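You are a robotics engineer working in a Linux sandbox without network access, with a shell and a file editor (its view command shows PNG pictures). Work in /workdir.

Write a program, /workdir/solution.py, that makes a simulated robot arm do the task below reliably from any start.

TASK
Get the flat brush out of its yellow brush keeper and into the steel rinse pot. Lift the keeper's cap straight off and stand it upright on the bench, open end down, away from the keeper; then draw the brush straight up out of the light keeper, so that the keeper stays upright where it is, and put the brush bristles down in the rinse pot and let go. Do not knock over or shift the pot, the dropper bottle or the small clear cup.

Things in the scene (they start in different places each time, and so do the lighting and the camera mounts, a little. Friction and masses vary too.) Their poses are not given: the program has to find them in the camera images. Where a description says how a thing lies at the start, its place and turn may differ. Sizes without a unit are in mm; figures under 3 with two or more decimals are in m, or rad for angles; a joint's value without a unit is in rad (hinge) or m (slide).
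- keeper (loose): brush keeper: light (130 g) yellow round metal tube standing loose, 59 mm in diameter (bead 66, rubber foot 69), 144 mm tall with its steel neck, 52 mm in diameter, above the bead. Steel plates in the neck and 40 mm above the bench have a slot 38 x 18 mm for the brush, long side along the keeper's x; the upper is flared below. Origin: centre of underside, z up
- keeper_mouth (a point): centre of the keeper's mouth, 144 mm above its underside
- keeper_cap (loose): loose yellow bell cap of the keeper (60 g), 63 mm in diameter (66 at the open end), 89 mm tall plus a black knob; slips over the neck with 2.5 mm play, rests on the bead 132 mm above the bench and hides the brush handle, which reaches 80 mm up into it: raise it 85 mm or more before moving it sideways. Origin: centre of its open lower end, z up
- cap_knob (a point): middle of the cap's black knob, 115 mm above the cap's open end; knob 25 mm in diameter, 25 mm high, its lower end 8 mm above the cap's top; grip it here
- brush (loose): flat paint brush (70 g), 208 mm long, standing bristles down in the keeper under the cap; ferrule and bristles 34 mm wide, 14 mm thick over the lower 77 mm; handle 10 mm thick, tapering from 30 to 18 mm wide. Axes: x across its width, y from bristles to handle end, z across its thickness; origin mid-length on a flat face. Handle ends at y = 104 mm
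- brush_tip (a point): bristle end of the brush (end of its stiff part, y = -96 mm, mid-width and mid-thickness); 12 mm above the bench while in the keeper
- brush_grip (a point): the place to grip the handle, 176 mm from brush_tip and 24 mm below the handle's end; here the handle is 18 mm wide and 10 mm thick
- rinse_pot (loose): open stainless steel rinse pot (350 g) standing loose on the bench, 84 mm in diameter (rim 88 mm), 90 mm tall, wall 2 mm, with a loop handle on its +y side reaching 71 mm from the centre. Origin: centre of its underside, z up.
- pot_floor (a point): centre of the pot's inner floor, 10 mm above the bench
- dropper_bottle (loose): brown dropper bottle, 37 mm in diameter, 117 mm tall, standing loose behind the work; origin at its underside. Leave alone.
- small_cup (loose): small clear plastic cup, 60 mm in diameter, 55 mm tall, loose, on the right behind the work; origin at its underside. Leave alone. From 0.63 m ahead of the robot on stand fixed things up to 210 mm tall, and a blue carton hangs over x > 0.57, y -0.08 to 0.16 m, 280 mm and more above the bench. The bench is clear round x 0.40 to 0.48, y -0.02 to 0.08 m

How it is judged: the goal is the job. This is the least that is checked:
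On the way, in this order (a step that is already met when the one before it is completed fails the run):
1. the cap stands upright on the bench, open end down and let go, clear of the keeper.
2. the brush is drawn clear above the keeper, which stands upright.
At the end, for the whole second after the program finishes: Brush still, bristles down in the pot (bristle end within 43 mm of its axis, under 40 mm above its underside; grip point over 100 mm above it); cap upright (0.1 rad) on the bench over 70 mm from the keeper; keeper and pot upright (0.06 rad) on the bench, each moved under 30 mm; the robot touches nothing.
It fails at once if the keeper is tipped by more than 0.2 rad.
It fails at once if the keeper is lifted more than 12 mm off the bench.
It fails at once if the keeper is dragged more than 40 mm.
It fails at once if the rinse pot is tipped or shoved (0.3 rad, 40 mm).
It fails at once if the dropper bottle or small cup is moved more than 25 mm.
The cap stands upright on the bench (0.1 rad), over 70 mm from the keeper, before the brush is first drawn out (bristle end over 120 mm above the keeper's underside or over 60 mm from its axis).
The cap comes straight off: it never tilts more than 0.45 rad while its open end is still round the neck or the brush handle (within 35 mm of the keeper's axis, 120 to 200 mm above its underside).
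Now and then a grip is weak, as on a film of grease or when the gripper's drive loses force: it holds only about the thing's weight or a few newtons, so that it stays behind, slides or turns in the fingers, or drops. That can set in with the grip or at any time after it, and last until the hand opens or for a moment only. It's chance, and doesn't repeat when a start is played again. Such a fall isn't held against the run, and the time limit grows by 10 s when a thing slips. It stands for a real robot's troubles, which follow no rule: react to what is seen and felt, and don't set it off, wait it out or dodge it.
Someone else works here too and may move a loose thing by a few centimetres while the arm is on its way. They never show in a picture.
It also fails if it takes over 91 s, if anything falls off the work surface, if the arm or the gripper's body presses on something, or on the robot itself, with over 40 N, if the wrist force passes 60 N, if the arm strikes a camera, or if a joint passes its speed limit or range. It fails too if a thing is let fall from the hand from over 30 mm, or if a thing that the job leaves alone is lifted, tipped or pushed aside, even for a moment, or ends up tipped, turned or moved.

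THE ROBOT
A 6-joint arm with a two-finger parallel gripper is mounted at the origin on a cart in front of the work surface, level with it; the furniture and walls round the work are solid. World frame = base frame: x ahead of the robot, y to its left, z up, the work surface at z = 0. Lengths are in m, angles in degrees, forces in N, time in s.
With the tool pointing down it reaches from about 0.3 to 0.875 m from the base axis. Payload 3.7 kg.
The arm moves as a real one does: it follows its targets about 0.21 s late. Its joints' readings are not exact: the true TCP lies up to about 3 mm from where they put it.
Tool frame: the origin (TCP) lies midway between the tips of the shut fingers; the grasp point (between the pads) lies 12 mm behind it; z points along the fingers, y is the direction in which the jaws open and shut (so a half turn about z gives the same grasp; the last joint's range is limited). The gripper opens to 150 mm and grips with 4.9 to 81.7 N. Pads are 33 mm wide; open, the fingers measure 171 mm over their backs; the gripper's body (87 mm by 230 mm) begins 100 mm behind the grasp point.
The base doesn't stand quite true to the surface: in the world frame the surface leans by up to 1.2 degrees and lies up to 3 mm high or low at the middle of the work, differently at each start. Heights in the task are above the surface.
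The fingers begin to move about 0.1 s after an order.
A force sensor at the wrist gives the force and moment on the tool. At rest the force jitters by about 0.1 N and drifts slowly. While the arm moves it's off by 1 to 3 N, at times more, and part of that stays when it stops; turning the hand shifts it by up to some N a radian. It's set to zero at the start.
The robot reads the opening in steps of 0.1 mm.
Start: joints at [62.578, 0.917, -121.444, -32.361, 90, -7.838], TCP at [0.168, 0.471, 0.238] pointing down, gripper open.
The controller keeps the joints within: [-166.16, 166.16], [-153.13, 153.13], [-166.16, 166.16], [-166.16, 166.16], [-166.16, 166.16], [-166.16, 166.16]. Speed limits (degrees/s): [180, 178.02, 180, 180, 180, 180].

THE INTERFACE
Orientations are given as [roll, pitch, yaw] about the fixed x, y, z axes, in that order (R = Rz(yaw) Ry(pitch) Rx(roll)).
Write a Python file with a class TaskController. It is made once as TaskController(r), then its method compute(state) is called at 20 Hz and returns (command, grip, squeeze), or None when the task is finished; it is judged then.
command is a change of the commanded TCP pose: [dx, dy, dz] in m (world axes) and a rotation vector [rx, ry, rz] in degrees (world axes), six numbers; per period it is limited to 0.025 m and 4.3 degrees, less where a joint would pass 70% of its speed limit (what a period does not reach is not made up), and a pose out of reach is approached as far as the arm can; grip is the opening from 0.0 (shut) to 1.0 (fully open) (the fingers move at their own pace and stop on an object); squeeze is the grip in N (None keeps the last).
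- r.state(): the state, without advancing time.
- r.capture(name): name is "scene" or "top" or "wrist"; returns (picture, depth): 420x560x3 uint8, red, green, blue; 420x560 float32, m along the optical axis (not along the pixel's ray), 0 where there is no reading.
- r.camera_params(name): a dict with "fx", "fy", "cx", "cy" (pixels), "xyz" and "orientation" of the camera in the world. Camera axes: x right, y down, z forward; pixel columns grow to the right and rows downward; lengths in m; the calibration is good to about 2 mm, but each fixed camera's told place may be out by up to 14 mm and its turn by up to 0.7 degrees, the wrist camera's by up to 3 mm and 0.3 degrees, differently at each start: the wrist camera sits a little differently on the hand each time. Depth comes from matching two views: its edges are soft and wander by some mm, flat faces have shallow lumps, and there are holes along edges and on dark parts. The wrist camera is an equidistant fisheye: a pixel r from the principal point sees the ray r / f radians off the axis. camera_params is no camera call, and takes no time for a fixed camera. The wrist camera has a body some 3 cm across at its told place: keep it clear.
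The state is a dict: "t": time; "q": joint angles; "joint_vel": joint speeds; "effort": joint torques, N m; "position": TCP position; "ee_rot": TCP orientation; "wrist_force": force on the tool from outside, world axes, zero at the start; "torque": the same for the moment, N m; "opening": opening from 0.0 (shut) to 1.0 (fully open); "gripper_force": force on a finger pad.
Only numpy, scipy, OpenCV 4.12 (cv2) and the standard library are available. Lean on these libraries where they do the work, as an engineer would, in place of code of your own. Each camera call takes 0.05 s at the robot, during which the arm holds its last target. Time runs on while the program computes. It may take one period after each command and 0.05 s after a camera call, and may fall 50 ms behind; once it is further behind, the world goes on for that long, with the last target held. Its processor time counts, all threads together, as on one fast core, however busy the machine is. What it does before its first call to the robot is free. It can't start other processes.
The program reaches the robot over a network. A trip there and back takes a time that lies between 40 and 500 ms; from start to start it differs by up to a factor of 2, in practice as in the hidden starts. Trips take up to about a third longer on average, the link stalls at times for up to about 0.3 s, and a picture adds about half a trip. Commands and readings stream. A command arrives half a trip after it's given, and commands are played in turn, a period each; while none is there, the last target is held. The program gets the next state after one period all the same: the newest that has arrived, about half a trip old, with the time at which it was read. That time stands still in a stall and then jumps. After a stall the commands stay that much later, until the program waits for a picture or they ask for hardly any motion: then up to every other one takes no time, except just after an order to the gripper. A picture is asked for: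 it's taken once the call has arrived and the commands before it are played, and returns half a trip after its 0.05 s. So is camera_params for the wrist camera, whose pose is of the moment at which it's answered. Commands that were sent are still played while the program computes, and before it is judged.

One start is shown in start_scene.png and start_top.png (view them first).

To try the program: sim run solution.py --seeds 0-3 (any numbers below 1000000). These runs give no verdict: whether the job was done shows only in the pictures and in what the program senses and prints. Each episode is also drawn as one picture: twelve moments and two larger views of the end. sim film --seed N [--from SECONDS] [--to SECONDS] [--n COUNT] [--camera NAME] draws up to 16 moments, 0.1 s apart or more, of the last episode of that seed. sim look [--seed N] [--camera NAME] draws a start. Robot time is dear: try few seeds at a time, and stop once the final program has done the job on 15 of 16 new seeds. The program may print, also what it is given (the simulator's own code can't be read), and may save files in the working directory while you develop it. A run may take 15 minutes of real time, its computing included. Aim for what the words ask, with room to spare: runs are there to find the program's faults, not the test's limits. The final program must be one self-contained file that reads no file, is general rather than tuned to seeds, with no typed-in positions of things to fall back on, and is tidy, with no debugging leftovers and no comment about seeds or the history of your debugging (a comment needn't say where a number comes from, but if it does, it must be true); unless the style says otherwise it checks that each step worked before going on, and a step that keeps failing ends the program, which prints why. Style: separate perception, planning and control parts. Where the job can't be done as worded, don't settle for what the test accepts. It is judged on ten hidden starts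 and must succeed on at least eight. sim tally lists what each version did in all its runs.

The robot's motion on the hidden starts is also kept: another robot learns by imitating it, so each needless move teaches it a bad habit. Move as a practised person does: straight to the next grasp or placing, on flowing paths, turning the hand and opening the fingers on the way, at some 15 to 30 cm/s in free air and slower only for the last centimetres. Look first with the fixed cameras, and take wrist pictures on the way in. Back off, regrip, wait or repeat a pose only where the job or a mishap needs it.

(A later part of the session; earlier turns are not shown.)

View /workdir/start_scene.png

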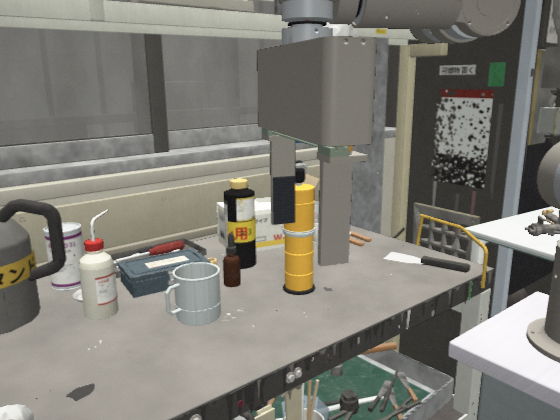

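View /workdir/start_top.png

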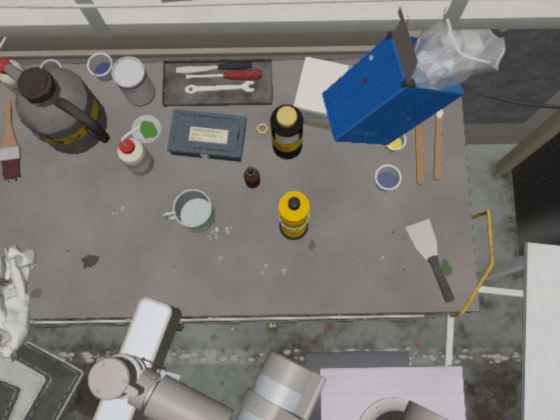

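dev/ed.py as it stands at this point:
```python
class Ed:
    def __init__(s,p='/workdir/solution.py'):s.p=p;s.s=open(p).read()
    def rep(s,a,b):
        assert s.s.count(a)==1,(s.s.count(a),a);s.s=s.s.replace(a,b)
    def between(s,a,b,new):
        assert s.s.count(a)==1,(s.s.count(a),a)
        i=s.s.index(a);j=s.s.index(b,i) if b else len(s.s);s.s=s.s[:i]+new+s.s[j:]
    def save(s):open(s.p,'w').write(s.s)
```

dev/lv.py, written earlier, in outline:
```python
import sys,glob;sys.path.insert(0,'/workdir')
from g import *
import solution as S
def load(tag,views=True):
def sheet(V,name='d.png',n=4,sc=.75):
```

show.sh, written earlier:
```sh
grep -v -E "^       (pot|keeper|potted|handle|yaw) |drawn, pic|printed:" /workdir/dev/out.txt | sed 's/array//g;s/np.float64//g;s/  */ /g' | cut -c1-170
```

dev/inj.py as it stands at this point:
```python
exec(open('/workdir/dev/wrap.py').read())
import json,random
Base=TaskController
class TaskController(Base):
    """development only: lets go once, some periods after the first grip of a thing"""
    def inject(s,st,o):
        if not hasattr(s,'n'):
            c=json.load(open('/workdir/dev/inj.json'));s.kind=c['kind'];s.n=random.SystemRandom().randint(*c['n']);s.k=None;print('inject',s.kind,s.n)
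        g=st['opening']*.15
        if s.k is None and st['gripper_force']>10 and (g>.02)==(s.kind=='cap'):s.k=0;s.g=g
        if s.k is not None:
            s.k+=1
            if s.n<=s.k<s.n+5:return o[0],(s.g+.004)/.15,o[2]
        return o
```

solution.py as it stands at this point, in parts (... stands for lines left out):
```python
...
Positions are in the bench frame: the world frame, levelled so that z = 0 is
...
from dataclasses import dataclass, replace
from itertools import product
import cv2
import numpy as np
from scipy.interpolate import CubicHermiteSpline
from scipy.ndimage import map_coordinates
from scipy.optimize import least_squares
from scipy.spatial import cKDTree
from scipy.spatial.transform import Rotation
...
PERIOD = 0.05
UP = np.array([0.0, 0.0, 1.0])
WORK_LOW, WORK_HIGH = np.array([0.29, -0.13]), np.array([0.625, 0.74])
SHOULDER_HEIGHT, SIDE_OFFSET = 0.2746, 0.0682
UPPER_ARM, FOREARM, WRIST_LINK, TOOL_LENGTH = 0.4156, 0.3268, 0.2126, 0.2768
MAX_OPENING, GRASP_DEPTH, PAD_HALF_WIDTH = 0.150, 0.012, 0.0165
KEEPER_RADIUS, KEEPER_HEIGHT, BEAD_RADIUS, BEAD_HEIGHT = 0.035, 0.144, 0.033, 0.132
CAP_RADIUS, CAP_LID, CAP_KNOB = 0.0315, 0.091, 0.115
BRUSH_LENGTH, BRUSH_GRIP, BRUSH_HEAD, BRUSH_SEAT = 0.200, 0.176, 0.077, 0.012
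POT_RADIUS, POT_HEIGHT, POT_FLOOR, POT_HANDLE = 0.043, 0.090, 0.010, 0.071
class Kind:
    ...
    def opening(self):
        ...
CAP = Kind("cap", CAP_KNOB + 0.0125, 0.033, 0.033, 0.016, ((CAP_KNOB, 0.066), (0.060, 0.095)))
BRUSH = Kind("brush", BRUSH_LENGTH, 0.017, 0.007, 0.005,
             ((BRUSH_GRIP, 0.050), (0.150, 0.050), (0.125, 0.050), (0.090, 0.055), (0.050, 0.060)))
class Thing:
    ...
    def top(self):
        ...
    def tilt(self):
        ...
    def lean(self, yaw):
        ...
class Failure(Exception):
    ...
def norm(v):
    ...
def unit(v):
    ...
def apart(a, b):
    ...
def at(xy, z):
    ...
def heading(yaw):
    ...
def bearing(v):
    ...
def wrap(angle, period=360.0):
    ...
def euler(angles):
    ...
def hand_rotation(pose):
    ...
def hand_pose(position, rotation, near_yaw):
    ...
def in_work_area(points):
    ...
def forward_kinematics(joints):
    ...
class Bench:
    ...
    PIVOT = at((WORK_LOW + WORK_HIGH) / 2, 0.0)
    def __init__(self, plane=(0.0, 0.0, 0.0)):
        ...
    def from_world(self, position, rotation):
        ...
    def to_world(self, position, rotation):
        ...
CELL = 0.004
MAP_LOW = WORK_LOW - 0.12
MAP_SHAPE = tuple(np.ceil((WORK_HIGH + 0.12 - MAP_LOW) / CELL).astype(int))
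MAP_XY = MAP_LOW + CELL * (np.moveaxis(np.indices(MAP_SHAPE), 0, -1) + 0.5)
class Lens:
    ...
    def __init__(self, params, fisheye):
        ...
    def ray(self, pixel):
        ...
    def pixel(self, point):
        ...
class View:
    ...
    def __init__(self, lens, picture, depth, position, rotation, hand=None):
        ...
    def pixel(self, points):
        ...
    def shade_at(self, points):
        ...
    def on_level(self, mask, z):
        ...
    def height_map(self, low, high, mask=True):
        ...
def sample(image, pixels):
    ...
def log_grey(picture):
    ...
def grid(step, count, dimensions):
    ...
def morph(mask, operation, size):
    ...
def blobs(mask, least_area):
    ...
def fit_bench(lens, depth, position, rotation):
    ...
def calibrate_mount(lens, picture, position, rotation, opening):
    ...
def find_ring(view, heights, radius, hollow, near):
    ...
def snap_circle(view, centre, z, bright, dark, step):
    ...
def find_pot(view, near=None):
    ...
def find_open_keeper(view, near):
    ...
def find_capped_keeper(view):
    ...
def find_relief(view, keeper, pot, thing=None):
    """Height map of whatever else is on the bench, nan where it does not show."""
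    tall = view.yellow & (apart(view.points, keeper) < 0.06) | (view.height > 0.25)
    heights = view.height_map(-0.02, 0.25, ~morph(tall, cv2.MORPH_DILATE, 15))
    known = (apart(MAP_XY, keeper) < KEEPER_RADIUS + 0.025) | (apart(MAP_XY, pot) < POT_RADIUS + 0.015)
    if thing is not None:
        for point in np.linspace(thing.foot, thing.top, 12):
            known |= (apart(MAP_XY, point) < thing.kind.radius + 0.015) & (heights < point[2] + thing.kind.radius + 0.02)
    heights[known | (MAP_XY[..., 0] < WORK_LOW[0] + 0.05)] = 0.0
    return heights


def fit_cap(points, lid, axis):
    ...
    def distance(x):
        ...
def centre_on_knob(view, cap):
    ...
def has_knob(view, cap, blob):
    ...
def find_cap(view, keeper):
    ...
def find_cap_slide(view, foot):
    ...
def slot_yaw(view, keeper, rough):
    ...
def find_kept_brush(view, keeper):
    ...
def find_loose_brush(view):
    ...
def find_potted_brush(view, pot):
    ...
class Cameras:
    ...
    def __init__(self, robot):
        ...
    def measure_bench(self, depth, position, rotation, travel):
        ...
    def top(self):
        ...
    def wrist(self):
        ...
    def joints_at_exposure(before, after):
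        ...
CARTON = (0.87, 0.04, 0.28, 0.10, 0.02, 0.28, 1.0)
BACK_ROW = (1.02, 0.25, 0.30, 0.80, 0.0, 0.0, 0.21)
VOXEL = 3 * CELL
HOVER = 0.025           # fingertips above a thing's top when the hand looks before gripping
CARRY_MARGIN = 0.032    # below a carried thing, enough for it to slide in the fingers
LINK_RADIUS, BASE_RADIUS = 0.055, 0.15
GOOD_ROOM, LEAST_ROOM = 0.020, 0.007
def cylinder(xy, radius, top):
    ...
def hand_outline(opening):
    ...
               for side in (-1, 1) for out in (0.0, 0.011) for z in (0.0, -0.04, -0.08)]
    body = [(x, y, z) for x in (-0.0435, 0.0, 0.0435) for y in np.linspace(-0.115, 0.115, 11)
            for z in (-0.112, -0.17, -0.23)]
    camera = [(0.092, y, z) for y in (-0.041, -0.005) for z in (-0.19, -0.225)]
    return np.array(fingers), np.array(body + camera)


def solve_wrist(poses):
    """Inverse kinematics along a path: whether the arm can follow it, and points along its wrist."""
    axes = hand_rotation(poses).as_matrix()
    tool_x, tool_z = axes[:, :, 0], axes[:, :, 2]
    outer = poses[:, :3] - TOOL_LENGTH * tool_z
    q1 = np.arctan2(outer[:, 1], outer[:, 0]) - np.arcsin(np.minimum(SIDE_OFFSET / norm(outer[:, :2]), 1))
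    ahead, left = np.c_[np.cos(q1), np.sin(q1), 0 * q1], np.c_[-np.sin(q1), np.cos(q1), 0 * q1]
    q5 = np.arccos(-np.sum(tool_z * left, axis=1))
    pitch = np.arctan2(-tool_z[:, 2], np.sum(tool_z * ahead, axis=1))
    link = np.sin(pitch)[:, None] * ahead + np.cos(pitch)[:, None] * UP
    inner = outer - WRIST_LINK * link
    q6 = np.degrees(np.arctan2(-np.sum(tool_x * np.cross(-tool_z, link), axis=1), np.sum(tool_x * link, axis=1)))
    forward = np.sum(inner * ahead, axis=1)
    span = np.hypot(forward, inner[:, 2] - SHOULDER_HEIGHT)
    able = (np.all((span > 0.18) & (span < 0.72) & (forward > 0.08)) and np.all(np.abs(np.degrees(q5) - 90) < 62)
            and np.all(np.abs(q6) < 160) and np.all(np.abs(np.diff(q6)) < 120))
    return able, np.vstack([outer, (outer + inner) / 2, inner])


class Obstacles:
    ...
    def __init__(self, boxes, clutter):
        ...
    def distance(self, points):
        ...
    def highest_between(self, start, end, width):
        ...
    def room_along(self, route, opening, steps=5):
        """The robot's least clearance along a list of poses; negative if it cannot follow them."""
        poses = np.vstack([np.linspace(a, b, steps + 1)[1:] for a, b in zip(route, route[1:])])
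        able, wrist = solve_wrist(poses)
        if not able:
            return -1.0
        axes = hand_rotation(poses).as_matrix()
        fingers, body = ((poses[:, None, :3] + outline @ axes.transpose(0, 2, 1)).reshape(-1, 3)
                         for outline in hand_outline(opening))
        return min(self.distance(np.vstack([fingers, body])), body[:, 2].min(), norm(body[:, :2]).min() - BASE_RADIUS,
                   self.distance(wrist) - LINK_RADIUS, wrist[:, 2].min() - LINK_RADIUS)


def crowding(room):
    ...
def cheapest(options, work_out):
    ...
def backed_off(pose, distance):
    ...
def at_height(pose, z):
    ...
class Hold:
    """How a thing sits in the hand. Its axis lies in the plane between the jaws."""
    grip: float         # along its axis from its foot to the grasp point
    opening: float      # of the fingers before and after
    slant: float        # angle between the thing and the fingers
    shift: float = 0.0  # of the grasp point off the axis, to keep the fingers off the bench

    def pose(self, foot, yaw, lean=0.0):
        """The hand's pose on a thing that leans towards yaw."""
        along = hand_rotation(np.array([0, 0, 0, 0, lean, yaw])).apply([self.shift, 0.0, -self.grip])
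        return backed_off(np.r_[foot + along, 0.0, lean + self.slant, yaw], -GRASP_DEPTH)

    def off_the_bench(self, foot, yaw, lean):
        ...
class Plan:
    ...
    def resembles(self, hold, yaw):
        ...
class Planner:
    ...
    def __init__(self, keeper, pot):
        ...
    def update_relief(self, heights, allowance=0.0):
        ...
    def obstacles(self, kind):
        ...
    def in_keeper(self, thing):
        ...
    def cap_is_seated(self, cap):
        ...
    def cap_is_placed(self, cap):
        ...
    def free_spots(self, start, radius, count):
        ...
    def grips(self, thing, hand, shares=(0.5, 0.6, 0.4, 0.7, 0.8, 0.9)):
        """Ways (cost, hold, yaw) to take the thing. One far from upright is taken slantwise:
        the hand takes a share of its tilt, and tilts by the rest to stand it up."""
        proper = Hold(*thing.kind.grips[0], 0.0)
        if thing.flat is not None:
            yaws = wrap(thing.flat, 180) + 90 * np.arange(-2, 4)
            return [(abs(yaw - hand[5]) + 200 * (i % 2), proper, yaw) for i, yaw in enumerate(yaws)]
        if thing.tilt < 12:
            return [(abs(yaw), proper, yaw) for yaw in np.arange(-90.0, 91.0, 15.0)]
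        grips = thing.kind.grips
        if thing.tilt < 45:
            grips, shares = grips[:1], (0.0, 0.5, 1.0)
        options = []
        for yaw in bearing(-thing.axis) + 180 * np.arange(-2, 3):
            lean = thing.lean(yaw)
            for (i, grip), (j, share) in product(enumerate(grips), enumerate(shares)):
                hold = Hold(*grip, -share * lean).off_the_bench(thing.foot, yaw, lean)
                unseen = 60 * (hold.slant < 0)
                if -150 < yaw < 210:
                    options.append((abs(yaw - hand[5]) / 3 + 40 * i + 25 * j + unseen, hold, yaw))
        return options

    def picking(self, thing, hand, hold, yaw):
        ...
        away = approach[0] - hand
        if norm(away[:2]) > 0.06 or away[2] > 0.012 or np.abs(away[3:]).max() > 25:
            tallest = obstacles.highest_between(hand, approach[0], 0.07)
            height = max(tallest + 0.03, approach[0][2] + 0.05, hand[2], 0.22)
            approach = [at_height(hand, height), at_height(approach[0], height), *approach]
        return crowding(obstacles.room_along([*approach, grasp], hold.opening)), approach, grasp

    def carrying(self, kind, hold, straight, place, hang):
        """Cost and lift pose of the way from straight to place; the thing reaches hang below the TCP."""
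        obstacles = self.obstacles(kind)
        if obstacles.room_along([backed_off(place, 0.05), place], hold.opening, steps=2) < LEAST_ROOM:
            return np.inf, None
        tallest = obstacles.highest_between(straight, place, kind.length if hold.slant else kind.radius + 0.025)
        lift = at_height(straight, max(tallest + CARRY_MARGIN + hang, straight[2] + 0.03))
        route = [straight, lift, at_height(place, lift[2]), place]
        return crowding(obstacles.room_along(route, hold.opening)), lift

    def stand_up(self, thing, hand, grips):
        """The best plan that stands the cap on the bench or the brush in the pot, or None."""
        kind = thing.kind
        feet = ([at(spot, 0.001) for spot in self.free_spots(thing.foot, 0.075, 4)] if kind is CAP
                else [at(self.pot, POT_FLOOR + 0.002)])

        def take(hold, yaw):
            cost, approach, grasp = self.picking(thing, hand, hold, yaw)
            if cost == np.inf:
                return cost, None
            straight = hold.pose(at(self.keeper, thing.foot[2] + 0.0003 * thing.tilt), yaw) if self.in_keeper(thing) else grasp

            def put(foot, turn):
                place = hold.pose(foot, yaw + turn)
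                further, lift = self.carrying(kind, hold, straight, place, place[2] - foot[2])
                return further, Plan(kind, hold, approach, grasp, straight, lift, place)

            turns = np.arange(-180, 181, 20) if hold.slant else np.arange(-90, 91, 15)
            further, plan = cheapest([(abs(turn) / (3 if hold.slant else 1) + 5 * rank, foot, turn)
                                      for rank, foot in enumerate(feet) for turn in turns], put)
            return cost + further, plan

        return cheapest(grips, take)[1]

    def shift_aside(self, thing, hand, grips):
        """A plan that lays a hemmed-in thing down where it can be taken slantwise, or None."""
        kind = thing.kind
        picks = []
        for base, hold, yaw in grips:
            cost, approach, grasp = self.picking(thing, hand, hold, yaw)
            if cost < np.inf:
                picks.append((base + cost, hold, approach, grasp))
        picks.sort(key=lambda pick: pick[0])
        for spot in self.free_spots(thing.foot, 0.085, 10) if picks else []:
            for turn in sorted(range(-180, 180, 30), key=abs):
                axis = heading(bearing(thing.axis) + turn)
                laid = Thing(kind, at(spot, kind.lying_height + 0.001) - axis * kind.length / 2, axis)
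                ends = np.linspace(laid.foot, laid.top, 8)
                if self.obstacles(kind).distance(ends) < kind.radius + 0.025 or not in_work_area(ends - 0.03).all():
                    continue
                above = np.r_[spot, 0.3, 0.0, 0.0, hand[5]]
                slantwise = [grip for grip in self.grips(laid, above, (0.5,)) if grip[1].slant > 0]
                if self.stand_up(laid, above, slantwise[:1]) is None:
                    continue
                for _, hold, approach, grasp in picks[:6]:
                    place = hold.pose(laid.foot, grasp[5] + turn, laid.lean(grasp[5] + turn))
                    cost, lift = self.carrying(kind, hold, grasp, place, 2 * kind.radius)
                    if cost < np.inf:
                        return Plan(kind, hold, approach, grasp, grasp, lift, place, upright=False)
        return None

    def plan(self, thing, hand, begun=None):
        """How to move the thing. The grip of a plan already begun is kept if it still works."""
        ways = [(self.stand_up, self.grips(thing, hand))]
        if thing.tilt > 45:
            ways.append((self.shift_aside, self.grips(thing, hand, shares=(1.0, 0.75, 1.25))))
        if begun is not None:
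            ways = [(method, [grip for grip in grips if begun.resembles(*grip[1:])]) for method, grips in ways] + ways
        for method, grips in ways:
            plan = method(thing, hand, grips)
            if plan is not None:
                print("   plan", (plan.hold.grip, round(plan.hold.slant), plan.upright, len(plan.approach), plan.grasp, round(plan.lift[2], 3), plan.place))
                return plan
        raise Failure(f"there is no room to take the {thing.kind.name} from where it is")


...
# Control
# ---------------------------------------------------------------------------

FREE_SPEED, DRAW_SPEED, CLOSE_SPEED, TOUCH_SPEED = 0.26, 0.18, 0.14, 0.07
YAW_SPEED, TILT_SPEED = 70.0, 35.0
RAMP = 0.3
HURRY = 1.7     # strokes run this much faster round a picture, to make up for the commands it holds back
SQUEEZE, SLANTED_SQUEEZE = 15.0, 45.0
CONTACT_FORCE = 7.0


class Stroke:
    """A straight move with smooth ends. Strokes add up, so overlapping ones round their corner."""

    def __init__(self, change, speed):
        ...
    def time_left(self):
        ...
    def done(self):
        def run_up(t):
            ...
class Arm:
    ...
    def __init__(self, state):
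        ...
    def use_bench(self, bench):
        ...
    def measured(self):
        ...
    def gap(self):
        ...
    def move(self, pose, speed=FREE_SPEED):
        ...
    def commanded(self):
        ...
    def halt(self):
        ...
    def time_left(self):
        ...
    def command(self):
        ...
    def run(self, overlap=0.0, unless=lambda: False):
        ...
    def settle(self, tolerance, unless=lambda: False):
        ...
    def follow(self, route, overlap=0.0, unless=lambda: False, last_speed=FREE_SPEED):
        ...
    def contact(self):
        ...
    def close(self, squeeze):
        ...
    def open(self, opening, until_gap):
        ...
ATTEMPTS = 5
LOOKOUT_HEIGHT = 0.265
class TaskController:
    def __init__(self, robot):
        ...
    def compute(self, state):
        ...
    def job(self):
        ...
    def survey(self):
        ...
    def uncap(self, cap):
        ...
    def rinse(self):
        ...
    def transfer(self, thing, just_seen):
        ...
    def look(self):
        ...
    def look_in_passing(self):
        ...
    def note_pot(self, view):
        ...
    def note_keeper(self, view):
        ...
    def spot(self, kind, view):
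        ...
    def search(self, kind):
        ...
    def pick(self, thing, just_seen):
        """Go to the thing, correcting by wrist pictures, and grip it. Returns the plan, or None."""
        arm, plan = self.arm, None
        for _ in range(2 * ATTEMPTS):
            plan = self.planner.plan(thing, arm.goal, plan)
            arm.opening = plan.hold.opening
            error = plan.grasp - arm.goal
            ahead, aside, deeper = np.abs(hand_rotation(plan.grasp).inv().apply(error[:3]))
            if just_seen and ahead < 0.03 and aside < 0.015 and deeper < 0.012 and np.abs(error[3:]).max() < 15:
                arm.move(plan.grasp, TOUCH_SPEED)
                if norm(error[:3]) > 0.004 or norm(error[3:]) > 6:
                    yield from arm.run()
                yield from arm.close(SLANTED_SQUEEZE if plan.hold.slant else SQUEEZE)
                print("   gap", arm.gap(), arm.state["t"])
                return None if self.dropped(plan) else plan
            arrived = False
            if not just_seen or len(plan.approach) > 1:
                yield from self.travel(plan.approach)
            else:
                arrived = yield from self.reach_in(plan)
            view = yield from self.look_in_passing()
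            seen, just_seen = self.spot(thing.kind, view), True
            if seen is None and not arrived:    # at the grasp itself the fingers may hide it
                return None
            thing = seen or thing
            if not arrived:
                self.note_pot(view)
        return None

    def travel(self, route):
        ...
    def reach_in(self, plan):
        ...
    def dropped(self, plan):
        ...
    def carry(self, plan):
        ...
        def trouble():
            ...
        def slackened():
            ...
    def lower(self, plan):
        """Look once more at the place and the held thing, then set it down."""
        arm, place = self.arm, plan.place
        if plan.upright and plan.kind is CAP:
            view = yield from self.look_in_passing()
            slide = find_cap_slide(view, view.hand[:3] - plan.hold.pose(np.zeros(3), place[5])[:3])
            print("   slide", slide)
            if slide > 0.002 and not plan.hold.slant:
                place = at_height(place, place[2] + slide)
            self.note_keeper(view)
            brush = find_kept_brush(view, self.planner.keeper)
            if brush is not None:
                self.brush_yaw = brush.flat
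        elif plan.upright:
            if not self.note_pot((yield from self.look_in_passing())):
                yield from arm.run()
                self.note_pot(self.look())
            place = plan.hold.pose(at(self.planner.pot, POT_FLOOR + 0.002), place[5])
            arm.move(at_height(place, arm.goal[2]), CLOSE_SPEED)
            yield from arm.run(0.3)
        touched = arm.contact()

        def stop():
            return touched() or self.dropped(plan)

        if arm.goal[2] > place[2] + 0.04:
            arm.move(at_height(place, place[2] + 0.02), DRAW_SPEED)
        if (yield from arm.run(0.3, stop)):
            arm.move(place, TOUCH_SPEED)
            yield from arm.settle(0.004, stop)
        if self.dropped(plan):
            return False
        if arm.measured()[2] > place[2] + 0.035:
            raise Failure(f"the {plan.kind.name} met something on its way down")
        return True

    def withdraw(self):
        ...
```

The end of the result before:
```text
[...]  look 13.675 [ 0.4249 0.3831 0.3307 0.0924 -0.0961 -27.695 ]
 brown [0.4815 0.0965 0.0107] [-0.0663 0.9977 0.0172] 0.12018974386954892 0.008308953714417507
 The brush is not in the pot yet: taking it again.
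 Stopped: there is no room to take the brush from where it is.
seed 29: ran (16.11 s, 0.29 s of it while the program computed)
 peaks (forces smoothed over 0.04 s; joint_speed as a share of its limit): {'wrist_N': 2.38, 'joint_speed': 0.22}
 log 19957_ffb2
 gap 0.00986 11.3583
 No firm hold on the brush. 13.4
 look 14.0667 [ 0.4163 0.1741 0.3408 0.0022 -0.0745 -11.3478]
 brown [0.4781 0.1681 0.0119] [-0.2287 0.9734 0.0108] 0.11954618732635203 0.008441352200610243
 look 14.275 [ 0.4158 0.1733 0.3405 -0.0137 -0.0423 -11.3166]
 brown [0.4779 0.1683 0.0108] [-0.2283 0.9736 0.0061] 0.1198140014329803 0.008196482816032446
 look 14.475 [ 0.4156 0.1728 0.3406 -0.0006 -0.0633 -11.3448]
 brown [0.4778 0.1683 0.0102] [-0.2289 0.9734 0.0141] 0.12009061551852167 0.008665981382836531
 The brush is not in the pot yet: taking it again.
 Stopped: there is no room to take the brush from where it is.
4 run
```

```bash
cd /workdir; python3 - <<'E'
import sys;sys.path.insert(0,'dev')
from ed import Ed
e=Ed();rep=e.rep;between=e.between
between("        proper = Hold(*thing.kind.grips[0], 0.0)","        grips = thing.kind.grips",'''        if thing.flat is not None or thing.tilt < 12:
            if thing.flat is None:
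                yaws = [(abs(yaw), yaw) for yaw in np.arange(-90.0, 166.0, 15.0)]
            else:   # on the handle's flat faces rather than its edges
                yaws = [(abs(yaw - hand[5]) + 200 * (i % 2), yaw)
                        for i, yaw in enumerate(wrap(thing.flat, 180) + 90 * np.arange(-2, 4))]
            return [(cost + 8 * abs(slant), Hold(*thing.kind.grips[0], slant), yaw)
                    for cost, yaw in yaws for slant in (0.0, -20.0, 20.0)]
''')
between("    def carrying(self","    def stand_up",'''    def carrying(self, kind, hold, straight, place, height):
        """Cost and lift pose of the way from straight to place at the given height."""
        obstacles = self.obstacles(kind)
        if obstacles.room_along([backed_off(place, 0.05), place], hold.opening, steps=2) < LEAST_ROOM:
            return np.inf, None
        lift = at_height(straight, max(height, straight[2] + 0.03))
        return crowding(obstacles.room_along([straight, lift, at_height(place, lift[2]), place], hold.opening)), lift

''')
rep('''                further, lift = self.carrying(kind, hold, straight, place, place[2] - foot[2])
''','''                tallest = obstacles.highest_between(straight, place, kind.length if hold.slant else kind.radius + 0.025)
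                further, lift = self.carrying(kind, hold, straight, place, tallest + CARRY_MARGIN + place[2] - foot[2])
''')
rep('''        kind = thing.kind
        feet =''','''        kind, obstacles = thing.kind, self.obstacles(thing.kind)
        feet =''')
between("    def shift_aside(self","    def plan(self",'''    def roomy_layings(self, thing, hand):
        """(turn, thing) for places where the thing could lie and be stood up from."""
        kind, obstacles = thing.kind, self.obstacles(thing.kind)
        for spot, turn in product(self.free_spots(thing.foot, 0.085, 10), sorted(range(-180, 180, 30), key=abs)):
            axis = heading(bearing(thing.axis) + turn)
            laid = Thing(kind, at(spot, kind.lying_height + 0.001) - axis * kind.length / 2, axis)
            if obstacles.distance(laid.spine) > kind.radius + 0.025 and in_work_area(laid.spine - 0.03).all():
                above = np.r_[spot, 0.3, 0.0, 0.0, hand[5]]
                slantwise = [grip for grip in self.grips(laid, above, shares=(0.5,)) if grip[1].slant > 0]
                if self.stand_up(laid, above, slantwise[:1]) is not None:
                    yield turn, laid

    def shift_aside(self, thing, hand, grips):
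        """A plan that lays a hemmed-in thing down where there is more room, or None."""
        kind, obstacles, picks = thing.kind, self.obstacles(thing.kind), []
        for base, hold, yaw in grips:
            cost, approach, grasp = self.picking(thing, hand, hold, yaw)
            if cost < np.inf:
                picks.append((base + cost, hold, approach, grasp))
        picks.sort(key=lambda pick: pick[0])
        for turn, laid in self.roomy_layings(thing, hand) if picks else []:
            for (_, hold, approach, grasp), rise in product(picks[:6], (0.04, 0.13, 0.19, 0.26)):
                place = hold.pose(laid.foot, grasp[5] + turn, laid.lean(grasp[5] + turn))
                way = np.linspace(at_height(grasp, grasp[2] + rise), at_height(place, grasp[2] + rise), 15)
                held = hand_rotation(grasp).inv().apply(thing.spine - grasp[:3])
                if obstacles.distance(swept(held, way)) > kind.radius + 0.01:
                    cost, lift = self.carrying(kind, hold, grasp, place, way[0, 2])
                    if cost < np.inf:
                        return Plan(kind, hold, approach, grasp, grasp, lift, place, upright=False)
        return None

''')
rep('''    @property
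    def tilt''','''    @property
    def spine(self):
        return np.linspace(self.foot, self.top, 12)

    @property
    def tilt''')
rep("np.linspace(thing.foot, thing.top, 12)","thing.spine")
rep('''        axes = hand_rotation(poses).as_matrix()
        fingers, body = ((poses[:, None, :3] + outline @ axes.transpose(0, 2, 1)).reshape(-1, 3)
                         for outline in hand_outline(opening))
''','''        fingers, body = (swept(outline, poses) for outline in hand_outline(opening))
''')
rep('''def solve_wrist''','''def swept(points, poses):
    """Where points given in the tool frame are at each of the poses."""
    return (poses[:, None, :3] + points @ hand_rotation(poses).inv().as_matrix()).reshape(-1, 3)


def solve_wrist''')
e.save()
E
cd dev; cat > v4.py <<'E'
from lv import *
import time,io,contextlib
def quiet(f,*a):
    with contextlib.redirect_stdout(io.StringIO()):
        try:return f(*a)
        except S.Failure:return None
for t in('f39c','ffb2'):
    V=load(t)[1];k=S.find_capped_keeper(V[0]);p=quiet(S.find_pot,V[0]);P=S.Planner(k,p);P.update_relief(S.find_relief(V[0],k,p),.025)
    P.keeper=quiet(S.find_cap,V[2],k).foot[:2];P.cap=quiet(S.find_cap,V[4],P.keeper).foot;P.pot=quiet(S.find_pot,V[-1],p);b=quiet(S.find_loose_brush,V[-1])
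    P.update_relief(S.find_relief(V[-1],P.keeper,P.pot,b));t0=time.time();r=quiet(P.plan,b,V[-1].hand);print(P.keeper,P.pot,P.cap,b.foot,b.top,r and (r.hold,r.grasp,r.lift[2],r.place),time.time()-t0)
V=load('f39c')[1];k=S.find_capped_keeper(V[0]);p=quiet(S.find_pot,V[0]);rel=S.find_relief(V[0],k,p)
for who in('keeper','pot'):
  for y in(.13,.16,.19):
    row=[]
    for x in(.46,.49,.52,.55):
        a,b=np.array([x,y]),np.array([.46,.42]);P=S.Planner(*((a,b) if who=='keeper' else (b,a)));P.update_relief(rel,.025)
        t0=time.time();c=quiet(P.plan,S.Thing(S.CAP,S.at(P.keeper,.132),S.UP),np.array([.168,.471,.238,0,0,70.]))
        if c is None:row.append('NOCAP');continue
        P.cap=c.place[:3];o=f"c{c.grasp[5]:.0f}/{c.hold.slant:.0f}"
        for yaw in(-45,0,45):
            r=quiet(P.plan,S.Thing(S.BRUSH,S.at(P.keeper,.012),S.UP,yaw),c.place);o+=' '+('NONE' if r is None else f"{r.grasp[5]:.0f}>{r.place[5]:.0f}/{r.hold.slant:.0f}")
        row.append(o+f' {time.time()-t0:.1f}s')
    print(who,y,' | '.join(row))
E
python3 v4.py
```

```text
[0.5196 0.3067] [0.4247 0.3827] [0.4117 0.2004 0.0005] [0.4728 0.2285 0.013 ] [0.486  0.029  0.0095] None 0.7682154178619385
[0.4999 0.4043] [0.4033 0.1473] [0.4912 0.5682 0.0004] [0.4472 0.2986 0.0121] [0.4929 0.1039 0.0092] (Hold(grip=0.05, opening=0.06, slant=np.float64(113.51301125535963), shift=np.float64(0.009088499617812358)), array([  0.4597,   0.2453,   0.0094,   0.    ,  22.7026, 103.2311]), np.float64(0.1993681410367644), array([ 0.377 ,  0.6593,  0.0061,  0.    , 23.513 , 73.2311])) 1.07108736038208
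keeper 0.13 c15/0 -45>-45/0 0>0/0 45>45/-20 0.3s | c150/0 135>135/20 0>0/-20 135>135/20 0.3s | c0/-20 NONE 0>0/-20 NONE 0.4s | NOCAP
keeper 0.16 c0/0 -45>-45/0 0>0/0 45>45/-20 0.1s | c15/0 -45>-45/-20 0>0/-20 -45>-45/-20 0.4s | c0/-20 -45>-45/-20 0>0/-20 -45>-45/-20 0.3s | c150/20 NONE NONE NONE 2.6s
keeper 0.19 c0/0 -45>-45/0 0>0/0 45>45/-20 0.1s | c0/0 -45>-45/-20 0>0/0 -45>-45/-20 0.2s | c0/-20 -45>-45/-20 0>0/-20 -45>-45/-20 1.1s | c-30/-20 -45>-45/-20 NONE -45>-45/-20 1.4s
pot 0.13 c0/0 -45>-45/0 0>0/0 45>15/0 0.1s | c0/0 135>150/0 0>0/-20 45>25/-20 0.3s | c0/0 -45>-5/-20 0>0/-20 45>5/-20 0.5s | c0/0 NONE NONE NONE 2.7s
pot 0.16 c0/0 -45>-60/0 0>0/0 45>15/0 0.1s | c0/0 135>135/0 0>15/0 45>135/0 0.3s | c0/0 -45>-25/-20 0>0/-20 45>5/-20 0.5s | c0/0 135>155/20 0>160/20 45>145/20 1.2s
pot 0.19 c0/0 -45>-45/0 0>0/0 45>15/0 0.1s | c0/0 -45>0/0 0>0/0 45>0/0 0.1s | c0/0 -45>-15/0 0>-15/0 45>-15/0 0.2s | c0/0 -45>-45/-20 0>-40/-20 45>105/20 0.6s
```

```bash
cd /workdir; python3 - <<'E'
import sys;sys.path.insert(0,'dev')
from ed import Ed
e=Ed();rep=e.rep;between=e.between
rep("arm.close(SLANTED_SQUEEZE if plan.hold.slant else SQUEEZE)","arm.close(LEVER_SQUEEZE if plan.hold.levered else SQUEEZE)")
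rep("SQUEEZE, SLANTED_SQUEEZE","SQUEEZE, LEVER_SQUEEZE")
rep("if slide > 0.002 and not plan.hold.slant:","if slide > 0.002 and not plan.hold.levered:")
rep("kind.length if hold.slant else kind.radius","kind.length if hold.levered else kind.radius")
rep("np.arange(-180, 181, 20) if hold.slant else","np.arange(-180, 181, 20) if hold.levered else")
rep("(3 if hold.slant else 1)","(3 if hold.levered else 1)")
rep('''    def pose(self, foot, yaw''','''    @property
    def levered(self):
        """Whether the thing is picked up far from upright, so that its weight twists the grip."""
        return abs(self.slant) > 25

    def pose(self, foot, yaw''')
e.save()
E
cat > dev/slant.py <<'E'
exec(open('/workdir/dev/wrap.py').read())
g0=M['Planner'].grips
M['Planner'].grips=lambda s,*a,**k:[g for g in g0(s,*a,**k) if g[1].slant!=0]
E
cat > dev/over.py <<'E'
exec(open('/workdir/dev/wrap.py').read())
f0=M['find_capped_keeper'];M['find_capped_keeper']=lambda v:f0(v)+np.array([.015,.035])
M['POT_FLOOR']-=.022
p0=M['TaskController'].lower
def lower(s,plan):
    if plan.kind.name=='cap':plan.place[2]-=.009
    else:s.planner.pot=s.planner.pot+np.array([.02,-.03])
    return (yield from p0(s,plan))
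M['TaskController'].lower=lower
E
sim run dev/slant.py --seeds 30-31 > dev/out.txt; grep -v -E "^       (pot|potted|yaw) " dev/out.txt | sed 's/array//g;s/np.float64//g;s/  */ /g' | cut -c1-170;  sim run dev/over.py --seeds 32-33 > dev/out.txt; sh dev/show.sh
```

```text
seed 30: ran (20.49 s, 0.05 s of it while the program computed)
 peaks (forces smoothed over 0.04 s; joint_speed as a share of its limit): {'wrist_N': 2.91, 'joint_speed': 0.4}
 printed:
 log 20226_47a9
 mount [ 1.25 -0.5 -2.75]
 plan (0.115, 20, True, 3, ([ 0.3824, 0.1985, 0.2357, 0. , 20. , 0. ]), (0.348), ([ 0.392 , 0.0389, 0.1047, 0. , 20. , 15. ]))
 look 2.8667 [ 0.4018 0.2013 0.327 0.0348 19.5596 0.7294]
 cap [0.4087 0.1963 0.1314] [-0.0201 0.0171 0.9997] 0.9868852459016394
 plan (0.115, 20, True, 1, ([ 0.4063, 0.1974, 0.235 , 0. , 20. , 0. ]), (0.348), ([ 0.3599, 0.344 , 0.1047, 0. , 20. , 0. ]))
 look 3.7 [ 0.4091 0.1972 0.2434 -0.0058 20.0571 -0.057 ]
 cap [0.4079 0.1973 0.1315] [-0.0072 -0.0063 1. ] 0.9867986798679867
 plan (0.115, 20, True, 3, ([ 0.4032, 0.1968, 0.2348, 0. , 20. , 0. ]), (0.348), ([ 0.3599, 0.344 , 0.1047, 0. , 20. , 0. ]))
 gap 0.024592 4.2
 look 6.7083 [ 0.3608 0.346 0.197 0.1047 19.7638 0.1119]
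 slide -0.0006535303294769312
 keeper [0.4097 0.1987] 0.8878481 0.4981624
 handle [0.4109 0.1993 0.2095] 194
 look 9.475 [ 0.3623 0.3433 0.2643 -0.1075 2.5303 0.0385]
 cap [0.3615 0.3444 0.0007] [0.0593 0.0316 0.9977] 0.964516129032258
 look 9.6667 [ 0.3608 0.3435 0.265 -0.0063 0.5053 -0.0087]
 cap [0.3635 0.3441 0.0003] [0.0167 0.0087 0.9998] 0.9411764705882353
 plan (0.176, -20, True, 3, ([ 0.4134, 0.2004, 0.1767, 0. , -20. , 25.14 ]), (0.341), ([ 0.509 , 0.4351, 0.1767, 0. , -20. , 25.14 ]))
 look 11.0667 [ 0.3942 0.1941 0.2746 -0.0356 -20.0575 24.4229]
 keeper [0.4073 0.1957] 0.9341772 0.7955439
 handle [0.407 0.1955 0.2113] 160
 plan (0.176, -20, True, 3, ([ 0.4111, 0.1955, 0.176 , 0. , -20. , -0.1056]), (0.341), ([ 0.5074, 0.432 , 0.1767, 0. , -20. , -0.1056]))
 look 12.075 [ 0.391 0.1964 0.275 0.2546 -20.5837 1.3608]
 keeper [0.4077 0.195 ] 0.9441772 0.6380921
 handle [0.4074 0.1952 0.2105] 159
 plan (0.176, -20, True, 1, ([ 0.4115, 0.1952, 0.1753, 0. , -20. , -0.1971]), (0.341), ([ 0.5081, 0.432 , 0.1767, 0. , -20. , -0.1971]))
 look 12.9833 [ 0.4092 0.1959 0.1839 -0.0147 -20.1044 -0.1782]
 keeper [0.4067 0.1967] 0.93835443 0.5862063
 handle [0.4067 0.1961 0.2113] 350
 plan (0.176, -20, True, 3, ([ 0.4108, 0.1961, 0.176 , 0. , -20. , -0.5366]), (0.341), ([ 0.5081, 0.432 , 0.1767, 0. , -20. , -0.5366]))
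 gap 0.00986 13.4833
 look 16.1083 [ 0.5063 0.4279 0.322 0.1619 -20.1294 -0.5169]
 look 18.95 [ 0.507 0.4325 0.2673 0.0235 -3.503 -0.5058]
 keeper [0.4113 0.1983] 0.71999997 0.4314866
 look 19.1417 [ 0.5098 0.432 0.2667 0.0368 -0.4483 -0.5465]
 keeper [0.4107 0.1977] 0.7610126 0.5442562
 Done: the cap stands on the bench and the brush is in the pot.
seed 31: ran (19.37 s)
 peaks (forces smoothed over 0.04 s; joint_speed as a share of its limit): {'wrist_N': 2.96, 'joint_speed': 0.54}
 printed:
 log 20226_035f
 mount [-1.75 -3. -1.25]
 plan (0.115, -20, True, 3, ([ 0.5454, 0.4027, 0.2357, 0. , -20. , 0. ]), (0.348), ([ 0.5281, 0.552 , 0.1047, 0. , -20. , 0. ]))
 look 2.7417 [ 0.5226 0.4038 0.3313 0.211 -20.1275 0.618 ]
 cap [0.5337 0.4058 0.1315] [0.0114 0.0018 0.9999] 0.9642857142857143
 plan (0.115, -20, True, 1, ([ 0.5391, 0.4073, 0.2349, 0. , -20. , 0. ]), (0.348), ([ 0.4961, 0.552 , 0.1047, 0. , -20. , 0. ]))
 look 3.6083 [ 0.5359 0.4079 0.2449 -0.0773 -20.0682 0.0123]
 cap [0.5332 0.4081 0.1314] [0.0096 0.0098 0.9999] 0.9672131147540983
 plan (0.115, -20, True, 3, ([ 0.5386, 0.4075, 0.235 , 0. , -20. , 0. ]), (0.348), ([ 0.4961, 0.552 , 0.1047, 0. , -20. , 0. ]))
 gap 0.024592 4.1083
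 look 6.6 [ 0.4966 0.5531 0.1966 0.0363 -20.1142 -0.0441]
 slide 0.0017681445369914783
 keeper [0.5343 0.4077] 0.89683545 0.65953916
 handle [0.5342 0.4086 0.2097] 222
 look 9.575 [ 0.4954 0.5529 0.2678 0.1042 -2.6403 -0.0228]
 cap [0.4964 0.5512 0.0001] [-0.0053 0.0175 0.9998] 0.9519774011299436
 look 9.775 [ 0.4963 0.5522 0.2673 0.0261 -0.3916 -0.0017]
 cap [ 0.4919 0.5512 -0.0001] [-0.001 0.0075 1. ] 0.9403973509933775
 plan (0.176, -20, True, 3, ([ 0.5384, 0.4081, 0.1767, 0. , -20. , 6.2614]), (0.341), ([ 0.4881, 0.1611, 0.1767, 0. , -20. , 6.2614]))
 look 11.0167 [ 0.5164 0.4109 0.2756 0.1385 -19.5301 5.9524]
 keeper [0.5343 0.4073] 0.97999996 0.82583594
 handle [0.5344 0.4077 0.2114] 217
 plan (0.176, -20, True, 1, ([ 0.5385, 0.4082, 0.1761, 0. , -20. , 7.0183]), (0.341), ([ 0.4881, 0.1612, 0.1767, 0. , -20. , 7.0183]))
 look 11.9417 [ 0.5359 0.4082 0.1853 -0.0676 -20.0512 7.0209]
 keeper [0.5337 0.4083] 0.92101264 0.61961895
 handle [0.534 0.4083 0.2115] 457
 plan (0.176, -20, True, 3, ([ 0.5381, 0.4088, 0.1762, 0. , -20. , 6.6183]), (0.341), ([ 0.4881, 0.1611, 0.1767, 0. , -20. , 6.6183]))
 gap 0.00986 12.4417
 look 15.1333 [ 0.4906 0.1679 0.3255 -0.0027 -20.5063 6.5275]
 look 17.8333 [ 0.487 0.165 0.2646 -0.0447 -2.9629 6.6779]
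 keeper [0.5337 0.408 ] 0.96999997 0.68018985
 look 18.025 [ 0.4879 0.1649 0.2642 -0.0389 -0.8462 6.6642]
 keeper [0.534 0.4073] 0.96999997 0.6688331
 Done: the cap stands on the bench and the brush is in the pot.
seed 30 drawn, picture: /workdir/pics/film_44_30.png
seed 31 drawn, picture: /workdir/pics/film_44_31.png
2 run
seed 32: ran (18.88 s, 0.06 s of it while the program computed)
 peaks (forces smoothed over 0.04 s; joint_speed as a share of its limit): {'wrist_N': 27.82, 'joint_speed': 0.29}
 log 20302_1368
 mount [-0.25 -0.25 -0.5 ]
 plan (0.115, 0, True, 3, ([0.4736, 0.475 , 0.235 , 0. , 0. , 0. ]), (0.347), ([0.46 , 0.632, 0.104, 0. , 0. , 0. ]))
 look 2.6417 [ 0.4708 0.4759 0.3215 0.1739 -0.2983 1.0921]
 cap [0.4698 0.4204 0.133 ] [-0.0001 -0.0036 1. ] 0.9722222222222222
 plan (0.115, 0, True, 1, ([0.47 , 0.4217, 0.2357, 0. , 0. , 0. ]), (0.347), ([0.476, 0.584, 0.104, 0. , 0. , 0. ]))
 look 3.725 [ 0.4703 0.4227 0.2484 -0.027 -0.104 -0.0874]
 cap [0.4672 0.4208 0.1334] [0.0311 0.0046 0.9995] 0.973421926910299
 plan (0.115, 0, True, 3, ([0.4699, 0.4213, 0.2357, 0. , 0. , 0. ]), (0.347), ([0.476, 0.584, 0.104, 0. , 0. , 0. ]))
 gap 0.024592 4.2833
 look 7.0083 [ 0.4767 0.5839 0.1961 -0.1138 0.0537 -0.0499]
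 slide 0.00038038482598085066
 look 8.425 [ 0.4768 0.5849 0.0949 0.0306 -0.1678 0.0028]
 cap [0.4783 0.5893 0.0009] [ 0.0115 -0.0208 0.9997] 0.9775641025641025
 plan (0.176, 0, True, 3, ([ 0.469 , 0.421 , 0.176 , 0. , 0. , -17.4812]), (0.34), ([ 0.4487, 0.1767, 0.154 , 0. , 0. , -17.4812]))
 look 10.5583 [ 0.4701 0.4274 0.2749 0.2314 -0.2868 -16.8256]
 plan (0.176, 0, True, 1, ([ 0.471 , 0.4217, 0.1766, 0. , 0. , -17.1076]), (0.34), ([ 0.4487, 0.176 , 0.154 , 0. , 0. , -17.1076]))
 look 11.5083 [ 0.4709 0.422 0.1857 -0.1126 -0.006 -17.1191]
 plan (0.176, 0, True, 3, ([ 0.4706, 0.4213, 0.1763, 0. , 0. , -18.6534]), (0.34), ([ 0.4487, 0.176 , 0.154 , 0. , 0. , -18.6534]))
 gap 0.009976 12.0667
 look 14.8 [ 0.4504 0.1779 0.3063 0.1427 -0.3665 -18.7985]
 look 16.9833 [ 0.4503 0.1766 0.2502 0.1249 -0.2982 -18.6399]
 look 17.25 [ 0.4486 0.1761 0.2641 -0.0044 -0.1024 -18.6991]
 look 17.5083 [ 0.4481 0.1762 0.2654 -0.0641 -0.0343 -18.6767]
 Done: the cap stands on the bench and the brush is in the pot.
seed 33: ran (17.16 s)
 peaks (forces smoothed over 0.04 s; joint_speed as a share of its limit): {'wrist_N': 27.94, 'joint_speed': 0.26}
 log 20302_3e47
 mount [-3. -0.5 -1.75]
 plan (0.115, 0, True, 3, ([0.4809, 0.4679, 0.235 , 0. , 0. , 0. ]), (0.347), ([0.444, 0.616, 0.104, 0. , 0. , 0. ]))
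 look 2.3083 [ 0.4784 0.4683 0.3213 0.0822 -0.267 0.933 ]
 cap [0.4753 0.442 0.1321] [-0.009 0.0285 0.9996] 0.9523809523809523
 plan (0.115, 0, True, 1, ([0.4768, 0.4423, 0.2346, 0. , 0. , 0. ]), (0.347), ([0.476, 0.6 , 0.104, 0. , 0. , 0. ]))
 look 3.1 [ 0.4771 0.4434 0.2439 0.0239 -0.0592 -0.0609]
 cap [0.4753 0.4415 0.1319] [0.0034 0.0082 1. ] 0.9709677419354839
 plan (0.115, 0, True, 3, ([0.4761, 0.442 , 0.2345, 0. , 0. , 0. ]), (0.347), ([0.476, 0.6 , 0.104, 0. , 0. , 0. ]))
 gap 0.024592 3.6
 look 6.1417 [ 0.4776 0.6002 0.1966 0.0527 -0.1969 -0.0571]
 slide 0.0001204040599482592
 look 7.575 [ 0.4768 0.6012 0.097 0.1115 -0.1952 -0. ]
 cap [0.4764 0.6061 0.0006] [ 0.0203 -0.0289 0.9994] 0.9707792207792207
 plan (0.176, 0, True, 3, ([ 0.4763, 0.4427, 0.176 , 0. , 0. , -9.5528]), (0.34), ([ 0.4813, 0.202 , 0.154 , 0. , 0. , -9.5528]))
 look 9.6167 [ 0.4768 0.4475 0.2743 0.1943 -0.2291 -9.3468]
 plan (0.176, 0, True, 1, ([ 0.4771, 0.4414, 0.1756, 0. , 0. , -9.0778]), (0.34), ([ 0.482 , 0.202 , 0.154 , 0. , 0. , -9.0778]))
 look 10.45 [ 0.477 0.4418 0.1861 -0.0715 -0.0119 -9.0807]
 plan (0.176, 0, True, 3, ([ 0.4765, 0.4416, 0.1755, 0. , 0. , -9.0291]), (0.34), ([ 0.482 , 0.202 , 0.154 , 0. , 0. , -9.0291]))
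 gap 0.00986 10.9417
 look 13.5917 [ 0.4825 0.2036 0.3057 0.0798 -0.282 -9.1209]
 look 15.6417 [ 0.483 0.202 0.2507 0.1013 -0.367 -9.0285]
 look 15.8167 [ 0.4818 0.2016 0.2634 0.056 -0.2364 -9.0448]
 Done: the cap stands on the bench and the brush is in the pot.
2 run
```

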